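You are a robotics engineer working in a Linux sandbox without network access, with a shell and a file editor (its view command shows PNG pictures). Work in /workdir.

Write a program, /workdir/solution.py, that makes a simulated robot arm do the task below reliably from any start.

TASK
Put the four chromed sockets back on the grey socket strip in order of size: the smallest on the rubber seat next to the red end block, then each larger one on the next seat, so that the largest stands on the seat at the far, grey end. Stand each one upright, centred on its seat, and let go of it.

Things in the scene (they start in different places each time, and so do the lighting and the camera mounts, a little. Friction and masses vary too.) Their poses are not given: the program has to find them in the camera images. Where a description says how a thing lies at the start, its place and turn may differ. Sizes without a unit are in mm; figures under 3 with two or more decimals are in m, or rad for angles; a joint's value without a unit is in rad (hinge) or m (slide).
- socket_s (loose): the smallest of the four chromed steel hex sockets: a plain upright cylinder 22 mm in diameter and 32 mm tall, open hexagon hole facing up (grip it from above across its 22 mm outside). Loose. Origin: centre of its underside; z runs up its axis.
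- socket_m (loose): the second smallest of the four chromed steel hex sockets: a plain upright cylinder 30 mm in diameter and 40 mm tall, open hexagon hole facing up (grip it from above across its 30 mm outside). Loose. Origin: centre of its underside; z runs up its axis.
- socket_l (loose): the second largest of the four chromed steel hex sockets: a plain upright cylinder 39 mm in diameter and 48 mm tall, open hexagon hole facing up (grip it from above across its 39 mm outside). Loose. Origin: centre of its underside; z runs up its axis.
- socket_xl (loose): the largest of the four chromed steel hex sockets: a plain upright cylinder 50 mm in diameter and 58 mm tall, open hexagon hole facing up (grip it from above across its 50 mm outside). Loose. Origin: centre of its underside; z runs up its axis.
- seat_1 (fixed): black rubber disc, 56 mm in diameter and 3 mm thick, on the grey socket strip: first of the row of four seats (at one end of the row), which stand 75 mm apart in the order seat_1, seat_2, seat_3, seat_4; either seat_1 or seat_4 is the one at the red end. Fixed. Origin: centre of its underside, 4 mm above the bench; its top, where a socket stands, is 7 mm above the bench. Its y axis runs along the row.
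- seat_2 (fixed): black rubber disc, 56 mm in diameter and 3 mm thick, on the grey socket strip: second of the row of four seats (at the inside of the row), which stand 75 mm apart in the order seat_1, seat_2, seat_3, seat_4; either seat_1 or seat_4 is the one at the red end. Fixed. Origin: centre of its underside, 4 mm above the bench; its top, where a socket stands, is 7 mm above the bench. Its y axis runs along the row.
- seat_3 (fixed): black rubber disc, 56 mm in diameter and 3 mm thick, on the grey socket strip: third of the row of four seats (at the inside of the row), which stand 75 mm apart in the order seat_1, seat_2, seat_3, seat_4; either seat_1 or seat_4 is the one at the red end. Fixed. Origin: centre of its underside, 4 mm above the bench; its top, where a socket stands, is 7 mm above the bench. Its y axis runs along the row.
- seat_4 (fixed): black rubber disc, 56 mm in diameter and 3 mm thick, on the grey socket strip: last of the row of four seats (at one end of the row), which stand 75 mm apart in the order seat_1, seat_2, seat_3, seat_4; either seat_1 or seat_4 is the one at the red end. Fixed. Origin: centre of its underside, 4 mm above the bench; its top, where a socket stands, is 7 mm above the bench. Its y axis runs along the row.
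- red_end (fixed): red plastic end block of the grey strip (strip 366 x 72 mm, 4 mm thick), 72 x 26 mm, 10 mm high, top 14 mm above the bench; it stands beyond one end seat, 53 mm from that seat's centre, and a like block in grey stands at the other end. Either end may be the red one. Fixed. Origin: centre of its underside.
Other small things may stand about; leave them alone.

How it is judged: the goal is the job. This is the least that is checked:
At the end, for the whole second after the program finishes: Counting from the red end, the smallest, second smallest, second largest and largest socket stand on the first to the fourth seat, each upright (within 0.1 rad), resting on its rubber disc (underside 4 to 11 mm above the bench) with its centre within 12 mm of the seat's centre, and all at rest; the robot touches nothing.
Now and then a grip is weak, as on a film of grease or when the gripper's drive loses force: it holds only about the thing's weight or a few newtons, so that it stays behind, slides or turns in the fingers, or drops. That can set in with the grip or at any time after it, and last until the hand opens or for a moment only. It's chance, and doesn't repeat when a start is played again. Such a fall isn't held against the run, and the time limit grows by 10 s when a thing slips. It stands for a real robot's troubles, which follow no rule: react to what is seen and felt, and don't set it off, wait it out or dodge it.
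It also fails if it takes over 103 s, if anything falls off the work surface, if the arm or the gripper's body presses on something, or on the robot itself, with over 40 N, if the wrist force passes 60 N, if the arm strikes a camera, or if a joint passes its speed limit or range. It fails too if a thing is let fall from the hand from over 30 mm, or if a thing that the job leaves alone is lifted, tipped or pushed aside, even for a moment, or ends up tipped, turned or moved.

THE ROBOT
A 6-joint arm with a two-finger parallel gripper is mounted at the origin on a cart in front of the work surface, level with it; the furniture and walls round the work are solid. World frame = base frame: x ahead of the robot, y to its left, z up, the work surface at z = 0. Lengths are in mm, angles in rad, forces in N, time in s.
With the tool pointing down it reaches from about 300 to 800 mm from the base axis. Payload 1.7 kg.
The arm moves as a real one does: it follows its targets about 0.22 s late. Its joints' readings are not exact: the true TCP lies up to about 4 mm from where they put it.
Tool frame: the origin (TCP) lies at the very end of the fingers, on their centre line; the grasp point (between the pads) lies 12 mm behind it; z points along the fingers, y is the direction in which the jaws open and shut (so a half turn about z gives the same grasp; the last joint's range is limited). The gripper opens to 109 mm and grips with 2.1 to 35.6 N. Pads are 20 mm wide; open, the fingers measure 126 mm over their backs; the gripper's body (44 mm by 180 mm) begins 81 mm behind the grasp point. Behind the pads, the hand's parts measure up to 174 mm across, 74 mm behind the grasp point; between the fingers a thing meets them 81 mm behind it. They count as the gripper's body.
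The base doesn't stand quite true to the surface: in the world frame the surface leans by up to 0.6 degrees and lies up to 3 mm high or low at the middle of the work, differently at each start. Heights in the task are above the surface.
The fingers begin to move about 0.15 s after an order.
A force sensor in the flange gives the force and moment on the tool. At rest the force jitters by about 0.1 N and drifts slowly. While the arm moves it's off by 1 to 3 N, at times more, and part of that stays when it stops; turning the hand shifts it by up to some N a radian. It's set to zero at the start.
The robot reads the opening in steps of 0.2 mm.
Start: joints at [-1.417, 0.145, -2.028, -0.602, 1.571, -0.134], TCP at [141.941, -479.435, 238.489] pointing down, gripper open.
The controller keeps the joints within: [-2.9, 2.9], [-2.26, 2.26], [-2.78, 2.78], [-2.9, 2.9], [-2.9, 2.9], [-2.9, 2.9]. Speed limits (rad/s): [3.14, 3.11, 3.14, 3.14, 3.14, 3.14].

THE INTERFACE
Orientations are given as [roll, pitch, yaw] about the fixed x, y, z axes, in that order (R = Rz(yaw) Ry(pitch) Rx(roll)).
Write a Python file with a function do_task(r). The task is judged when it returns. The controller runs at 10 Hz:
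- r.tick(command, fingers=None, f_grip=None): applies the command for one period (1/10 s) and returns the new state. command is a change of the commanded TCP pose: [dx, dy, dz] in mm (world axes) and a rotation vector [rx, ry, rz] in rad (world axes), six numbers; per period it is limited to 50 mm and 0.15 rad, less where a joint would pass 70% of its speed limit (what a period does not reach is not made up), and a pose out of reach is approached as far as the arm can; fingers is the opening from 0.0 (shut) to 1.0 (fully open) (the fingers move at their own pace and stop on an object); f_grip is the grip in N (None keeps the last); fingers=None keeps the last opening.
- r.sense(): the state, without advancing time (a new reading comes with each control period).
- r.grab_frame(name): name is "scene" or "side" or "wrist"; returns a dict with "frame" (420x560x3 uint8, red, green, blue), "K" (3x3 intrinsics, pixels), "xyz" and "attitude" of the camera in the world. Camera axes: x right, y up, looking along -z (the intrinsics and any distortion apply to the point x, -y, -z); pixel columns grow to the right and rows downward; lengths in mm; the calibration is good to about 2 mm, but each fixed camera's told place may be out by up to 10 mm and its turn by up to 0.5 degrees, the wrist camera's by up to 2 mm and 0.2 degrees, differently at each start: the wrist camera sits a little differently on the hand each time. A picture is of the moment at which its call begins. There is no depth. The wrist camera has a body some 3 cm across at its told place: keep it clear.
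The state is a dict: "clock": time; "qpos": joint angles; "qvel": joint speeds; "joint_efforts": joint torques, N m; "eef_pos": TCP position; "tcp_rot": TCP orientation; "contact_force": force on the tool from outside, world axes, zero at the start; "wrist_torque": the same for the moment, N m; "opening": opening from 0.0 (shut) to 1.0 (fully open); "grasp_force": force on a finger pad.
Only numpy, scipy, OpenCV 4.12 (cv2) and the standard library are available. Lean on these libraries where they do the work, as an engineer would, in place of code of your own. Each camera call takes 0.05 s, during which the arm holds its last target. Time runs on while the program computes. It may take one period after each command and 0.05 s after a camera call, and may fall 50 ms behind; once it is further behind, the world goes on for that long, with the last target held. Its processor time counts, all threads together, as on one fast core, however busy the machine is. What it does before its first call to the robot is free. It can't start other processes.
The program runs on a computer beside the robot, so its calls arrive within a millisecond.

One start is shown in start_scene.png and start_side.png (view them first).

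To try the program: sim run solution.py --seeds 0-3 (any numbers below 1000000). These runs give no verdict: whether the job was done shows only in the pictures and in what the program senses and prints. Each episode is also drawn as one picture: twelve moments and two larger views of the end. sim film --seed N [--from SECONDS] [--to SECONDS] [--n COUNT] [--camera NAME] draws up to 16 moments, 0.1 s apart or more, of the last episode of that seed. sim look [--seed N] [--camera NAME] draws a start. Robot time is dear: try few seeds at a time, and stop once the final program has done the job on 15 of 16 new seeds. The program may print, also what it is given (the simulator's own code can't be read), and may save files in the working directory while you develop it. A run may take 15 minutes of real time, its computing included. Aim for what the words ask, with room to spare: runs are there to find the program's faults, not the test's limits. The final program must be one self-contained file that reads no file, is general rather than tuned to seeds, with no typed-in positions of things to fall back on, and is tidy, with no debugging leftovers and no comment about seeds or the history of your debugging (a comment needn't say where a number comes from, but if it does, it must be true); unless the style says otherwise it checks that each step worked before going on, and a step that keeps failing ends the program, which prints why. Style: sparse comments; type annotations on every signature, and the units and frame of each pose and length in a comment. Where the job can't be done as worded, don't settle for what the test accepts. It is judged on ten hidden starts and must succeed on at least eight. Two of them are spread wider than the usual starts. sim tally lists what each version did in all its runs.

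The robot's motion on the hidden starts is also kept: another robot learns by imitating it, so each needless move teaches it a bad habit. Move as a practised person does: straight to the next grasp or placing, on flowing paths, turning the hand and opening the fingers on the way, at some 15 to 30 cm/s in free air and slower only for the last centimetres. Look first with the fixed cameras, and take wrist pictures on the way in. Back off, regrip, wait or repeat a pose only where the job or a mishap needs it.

```bash
cd /workdir; ls -la; sim --help; nproc; python3 -V
```

View /workdir/start_scene.png

View /workdir/start_side.png

```text
total 772
drwxr-xr-x  3 agent agent   4096 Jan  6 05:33 .
drwxr-xr-x 23 root  root    4096 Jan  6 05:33 ..
drwxr-xr-x  2 agent agent   4096 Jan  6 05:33 pics
-rw-r--r--  1 agent agent 440100 Jan  1  1970 start_scene.png
-rw-r--r--  1 agent agent 334438 Jan  1  1970 start_side.png
usage: sim [-h] {run,look,film,tally} ...

positional arguments:
  {run,look,film,tally}

options:
  -h, --help            show this help message and exit
4
Python 3.13.15
```

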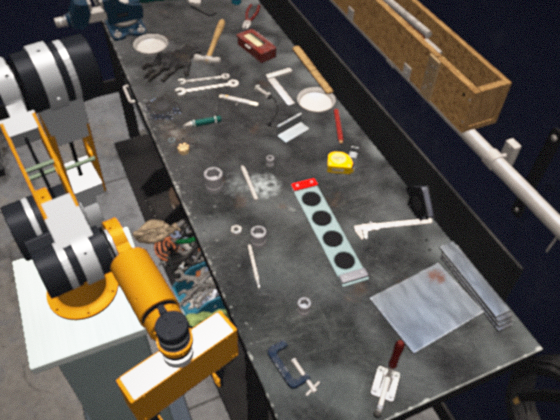

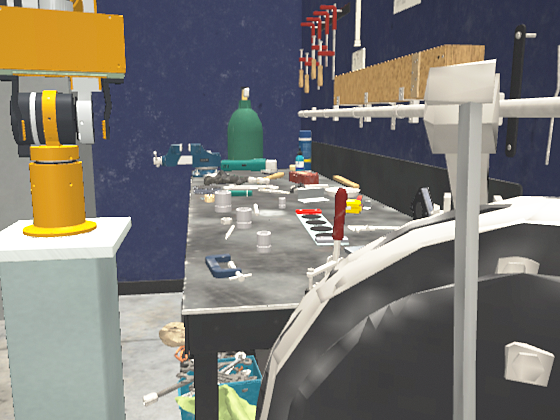

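```bash
cd /workdir; for c in run look film tally; do sim $c --help; done; ls pics; for s in 0 1 2 3; do sim look --seed $s; done; sim look --seed 0 --camera wrist; ls pics
```

```text
usage: sim run [-h] [--seeds SEEDS] [--film] program

positional arguments:
  program

options:
  -h, --help     show this help message and exit
  --seeds SEEDS
  --film
usage: sim look [-h] [--seed SEED] [--camera CAMERA]

options:
  -h, --help       show this help message and exit
  --seed SEED
  --camera CAMERA
usage: sim film [-h] [--seed SEED] [--from START] [--to STOP] [--n N]
                [--camera CAMERA]

options:
  -h, --help       show this help message and exit
  --seed SEED
  --from START
  --to STOP
  --n N
  --camera CAMERA
usage: sim tally [-h] [program]

positional arguments:
  program

options:
  -h, --help  show this help message and exit
picture: /workdir/pics/look_1.png
picture: /workdir/pics/look_2.png
picture: /workdir/pics/look_3.png
picture: /workdir/pics/look_4.png
picture: /workdir/pics/look_5.png
look_1.png
look_2.png
look_3.png
look_4.png
look_5.png
```

View /workdir/pics/look_1.png

View /workdir/pics/look_2.png

View /workdir/pics/look_3.png

View /workdir/pics/look_5.png

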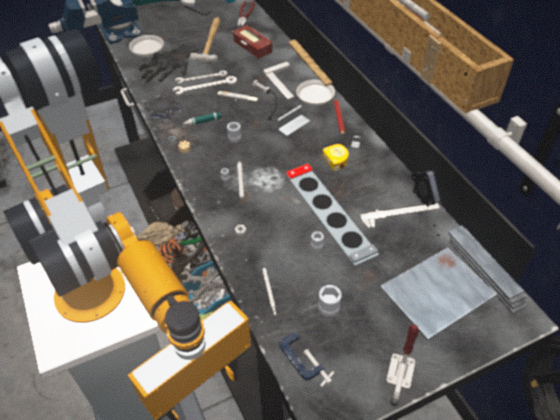

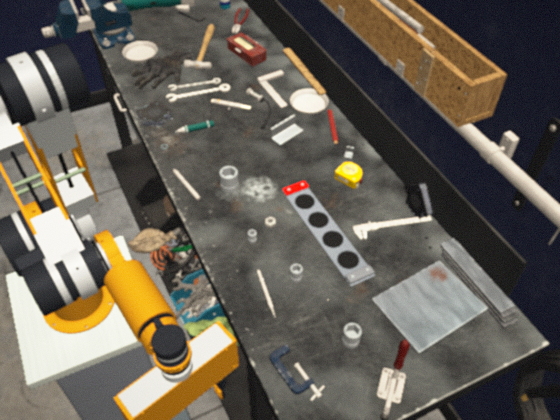

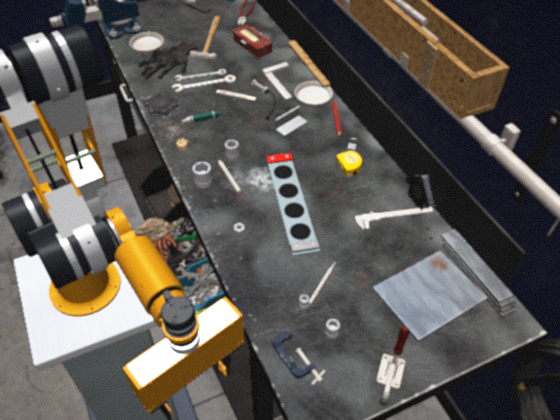

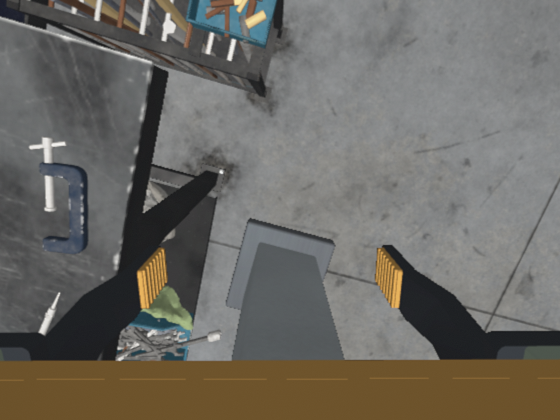

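```bash
cd /workdir; mkdir -p data; cat > cap0.py <<'E'
import pickle, os, numpy as np
def do_task(r):
    d={n:r.grab_frame(n) for n in ("scene","side","wrist")}
    d['scene2']=r.grab_frame('scene')
    d['state']=r.sense()
    k=len([f for f in os.listdir('data') if f.startswith('s')])
    pickle.dump(d,open(f'data/s{k}_{os.getpid()}.pkl','wb'))
    for n in ("scene","side","wrist"):
        print(n,{a:np.round(b,3).tolist() for a,b in d[n].items() if a!='frame'})
    print(d['state'])
E
time sim run cap0.py --seeds 0-1; ls data pics
```

```text
seed 0: ran (1.5 s)
  peaks (forces smoothed over 0.04 s; joint_speed as a share of its limit): {'wrist_N': 0.02, 'joint_speed': 0.0}
  printed:
    scene {'K': [[563.659, 0.0, 273.972], [0.0, 563.659, 208.781], [0.0, 0.0, 1.0]], 'xyz': [96.718, -892.824, 1154.96], 'attitude': [0.731, 0.028, -0.45]}
    side {'K': [[498.053, 0.0, 269.248], [0.0, 498.053, 206.001], [0.0, 0.0, 1.0]], 'xyz': [333.052, -1260.122, 262.596], 'attitude': [1.403, 0.027, -0.144]}
    wrist {'K': [[334.492, 0.0, 278.139], [0.0, 334.492, 207.22], [0.0, 0.0, 1.0]], 'xyz': [156.913, -548.647, 401.097], 'attitude': [-0.259, 0.001, -2.854]}
    {'clock': 0.2, 'qpos': array([-1.41697746,  0.14556279, -2.0291273 , -0.60193462,  1.57078501,
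           -0.13400645]), 'qvel': array([-0.00045305,  0.00029402,  0.0005272 , -0.00043659,  0.0007361 ,
           -0.00014566]), 'joint_efforts': array([-5.06253040e-02, -2.53351184e+01,  1.30122223e+01, -3.17113395e+00,
           -2.91623773e-03,  9.71190639e-04]), 'eef_pos': array([ 141.87753502, -478.97334565,  237.67556437]), 'tcp_rot': array([-3.14134211e+00,  1.94308790e-03, -1.28297076e+00]), 'contact_force': array([-0.30898311, -0.11908973, -0.32713139]), 'wrist_torque': array([-0.00423856, -0.00181999,  0.00259219]), 'grasp_force': 0.0, 'opening': 1.0003401360544217}
seed 1: ran (1.5 s)
  peaks (forces smoothed over 0.04 s; joint_speed as a share of its limit): {'wrist_N': 0.02, 'joint_speed': 0.0}
  printed:
    scene {'K': [[563.659, 0.0, 273.972], [0.0, 563.659, 208.781], [0.0, 0.0, 1.0]], 'xyz': [124.009, -866.195, 1159.834], 'attitude': [0.727, 0.009, -0.443]}
    side {'K': [[498.053, 0.0, 269.248], [0.0, 498.053, 206.001], [0.0, 0.0, 1.0]], 'xyz': [353.121, -1253.904, 292.7], 'attitude': [1.36, 0.021, -0.132]}
    wrist {'K': [[334.492, 0.0, 278.139], [0.0, 334.492, 207.22], [0.0, 0.0, 1.0]], 'xyz': [156.907, -548.651, 401.094], 'attitude': [-0.259, 0.001, -2.854]}
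    {'clock': 0.2, 'qpos': array([-1.41700512,  0.14561389, -2.02912411, -0.60193108,  1.5707944 ,
           -0.13400453]), 'qvel': array([-0.00022288, -0.00038294, -0.00036617,  0.00050572, -0.00014094,
           -0.00066762]), 'joint_efforts': array([ 1.40187090e-01, -1.71994169e+01,  1.29754679e+01, -3.17409248e+00,
           -4.04523091e-03,  1.39865259e-02]), 'eef_pos': array([ 141.86617973, -478.97572329,  237.65095774]), 'tcp_rot': array([-3.14132594e+00,  1.99282525e-03, -1.28300032e+00]), 'contact_force': array([-0.11202196, -0.10458719, -0.23195624]), 'wrist_torque': array([ 0.00078017, -0.0084462 ,  0.00285984]), 'grasp_force': 0.0, 'opening': 1.0003401360544217}
2 run
data:
s0_957.pkl
s1_956.pkl

pics:
look_1.png
look_2.png
look_3.png
look_4.png
look_5.png

real	0m3.894s
user	0m0.038s
sys	0m0.004s
```

```bash
cd /workdir; mv data/s0_957.pkl data/tmpa; mv data/s1_956.pkl data/tmpb; cat > cap0.py <<'E'
import pickle
def do_task(r):
    d={n:r.grab_frame(n) for n in ("scene","side","wrist")}
    d['scene2']=r.grab_frame('scene')
    d['state']=r.sense()
    tag='%.2f'%d['scene']['xyz'][0]
    pickle.dump(d,open(f'data/t{tag}.pkl','wb'))
    print('TAG',tag)
E
sim run cap0.py --seeds 2-19 > out.txt; python3 - <<'E'
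import re,os,pickle
t=open('out.txt').read()
for s,tag in re.findall(r'seed (\d+):.*?TAG (\S+)',t,re.S): os.rename(f'data/t{tag}.pkl',f'data/s{s}.pkl')
for f in ('tmpa','tmpb'):
    d=pickle.load(open('data/'+f,'rb')); os.rename('data/'+f,'data/s%d.pkl'%(0 if d['scene']['xyz'][0]<100 else 1))
E
ls data; cat > lib.py <<'E'
import pickle, numpy as np, cv2
from scipy.spatial.transform import Rotation as Ro
def load(s): return pickle.load(open(f'data/s{s}.pkl','rb'))
def proj(c,P):
    R=Ro.from_euler('xyz',c['attitude']).as_matrix()
    q=(np.asarray(P,float)-c['xyz'])@R*[1,-1,-1]
    u=q@np.array(c['K']).T
    return u[...,:2]/u[...,2:]
def ortho(c,z=0,x0=200,x1=900,y0=-550,y1=550,res=1.5):
    X,Y=np.meshgrid(np.arange(x1,x0,-res),np.arange(y1,y0,-res),indexing='ij')
    u=proj(c,np.stack([X,Y,0*X+z],-1)).astype('f4')
    return cv2.remap(c['frame'],u[...,0],u[...,1],cv2.INTER_CUBIC)
def save(n,im): cv2.imwrite(n,np.ascontiguousarray(im[...,::-1]))
E
python3 - <<'E'
from lib import *
for k in range(2):
  ims=[]
  for s in range(k*9,k*9+9):
    im=ortho(load(s)['scene'],res=1.8)
    for x in range(300,900,100): cv2.putText(im,str(x),(0,int((900-x)/1.8)),0,.35,(255,255,0))
    for y in range(-500,600,100): cv2.putText(im,str(y),(int((550-y)/1.8),385),0,.35,(255,255,0))
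    ims.append(im)
  save(f'o{k}.png',np.vstack([np.hstack(ims[i:i+3]) for i in (0,3,6)]))
E
```

View /workdir/o0.png

View /workdir/o1.png

```text
s0.pkl
s1.pkl
s10.pkl
s11.pkl
s12.pkl
s13.pkl
s14.pkl
s15.pkl
s16.pkl
s17.pkl
s18.pkl
s19.pkl
s2.pkl
s3.pkl
s4.pkl
s5.pkl
s6.pkl
s7.pkl
s8.pkl
s9.pkl
```

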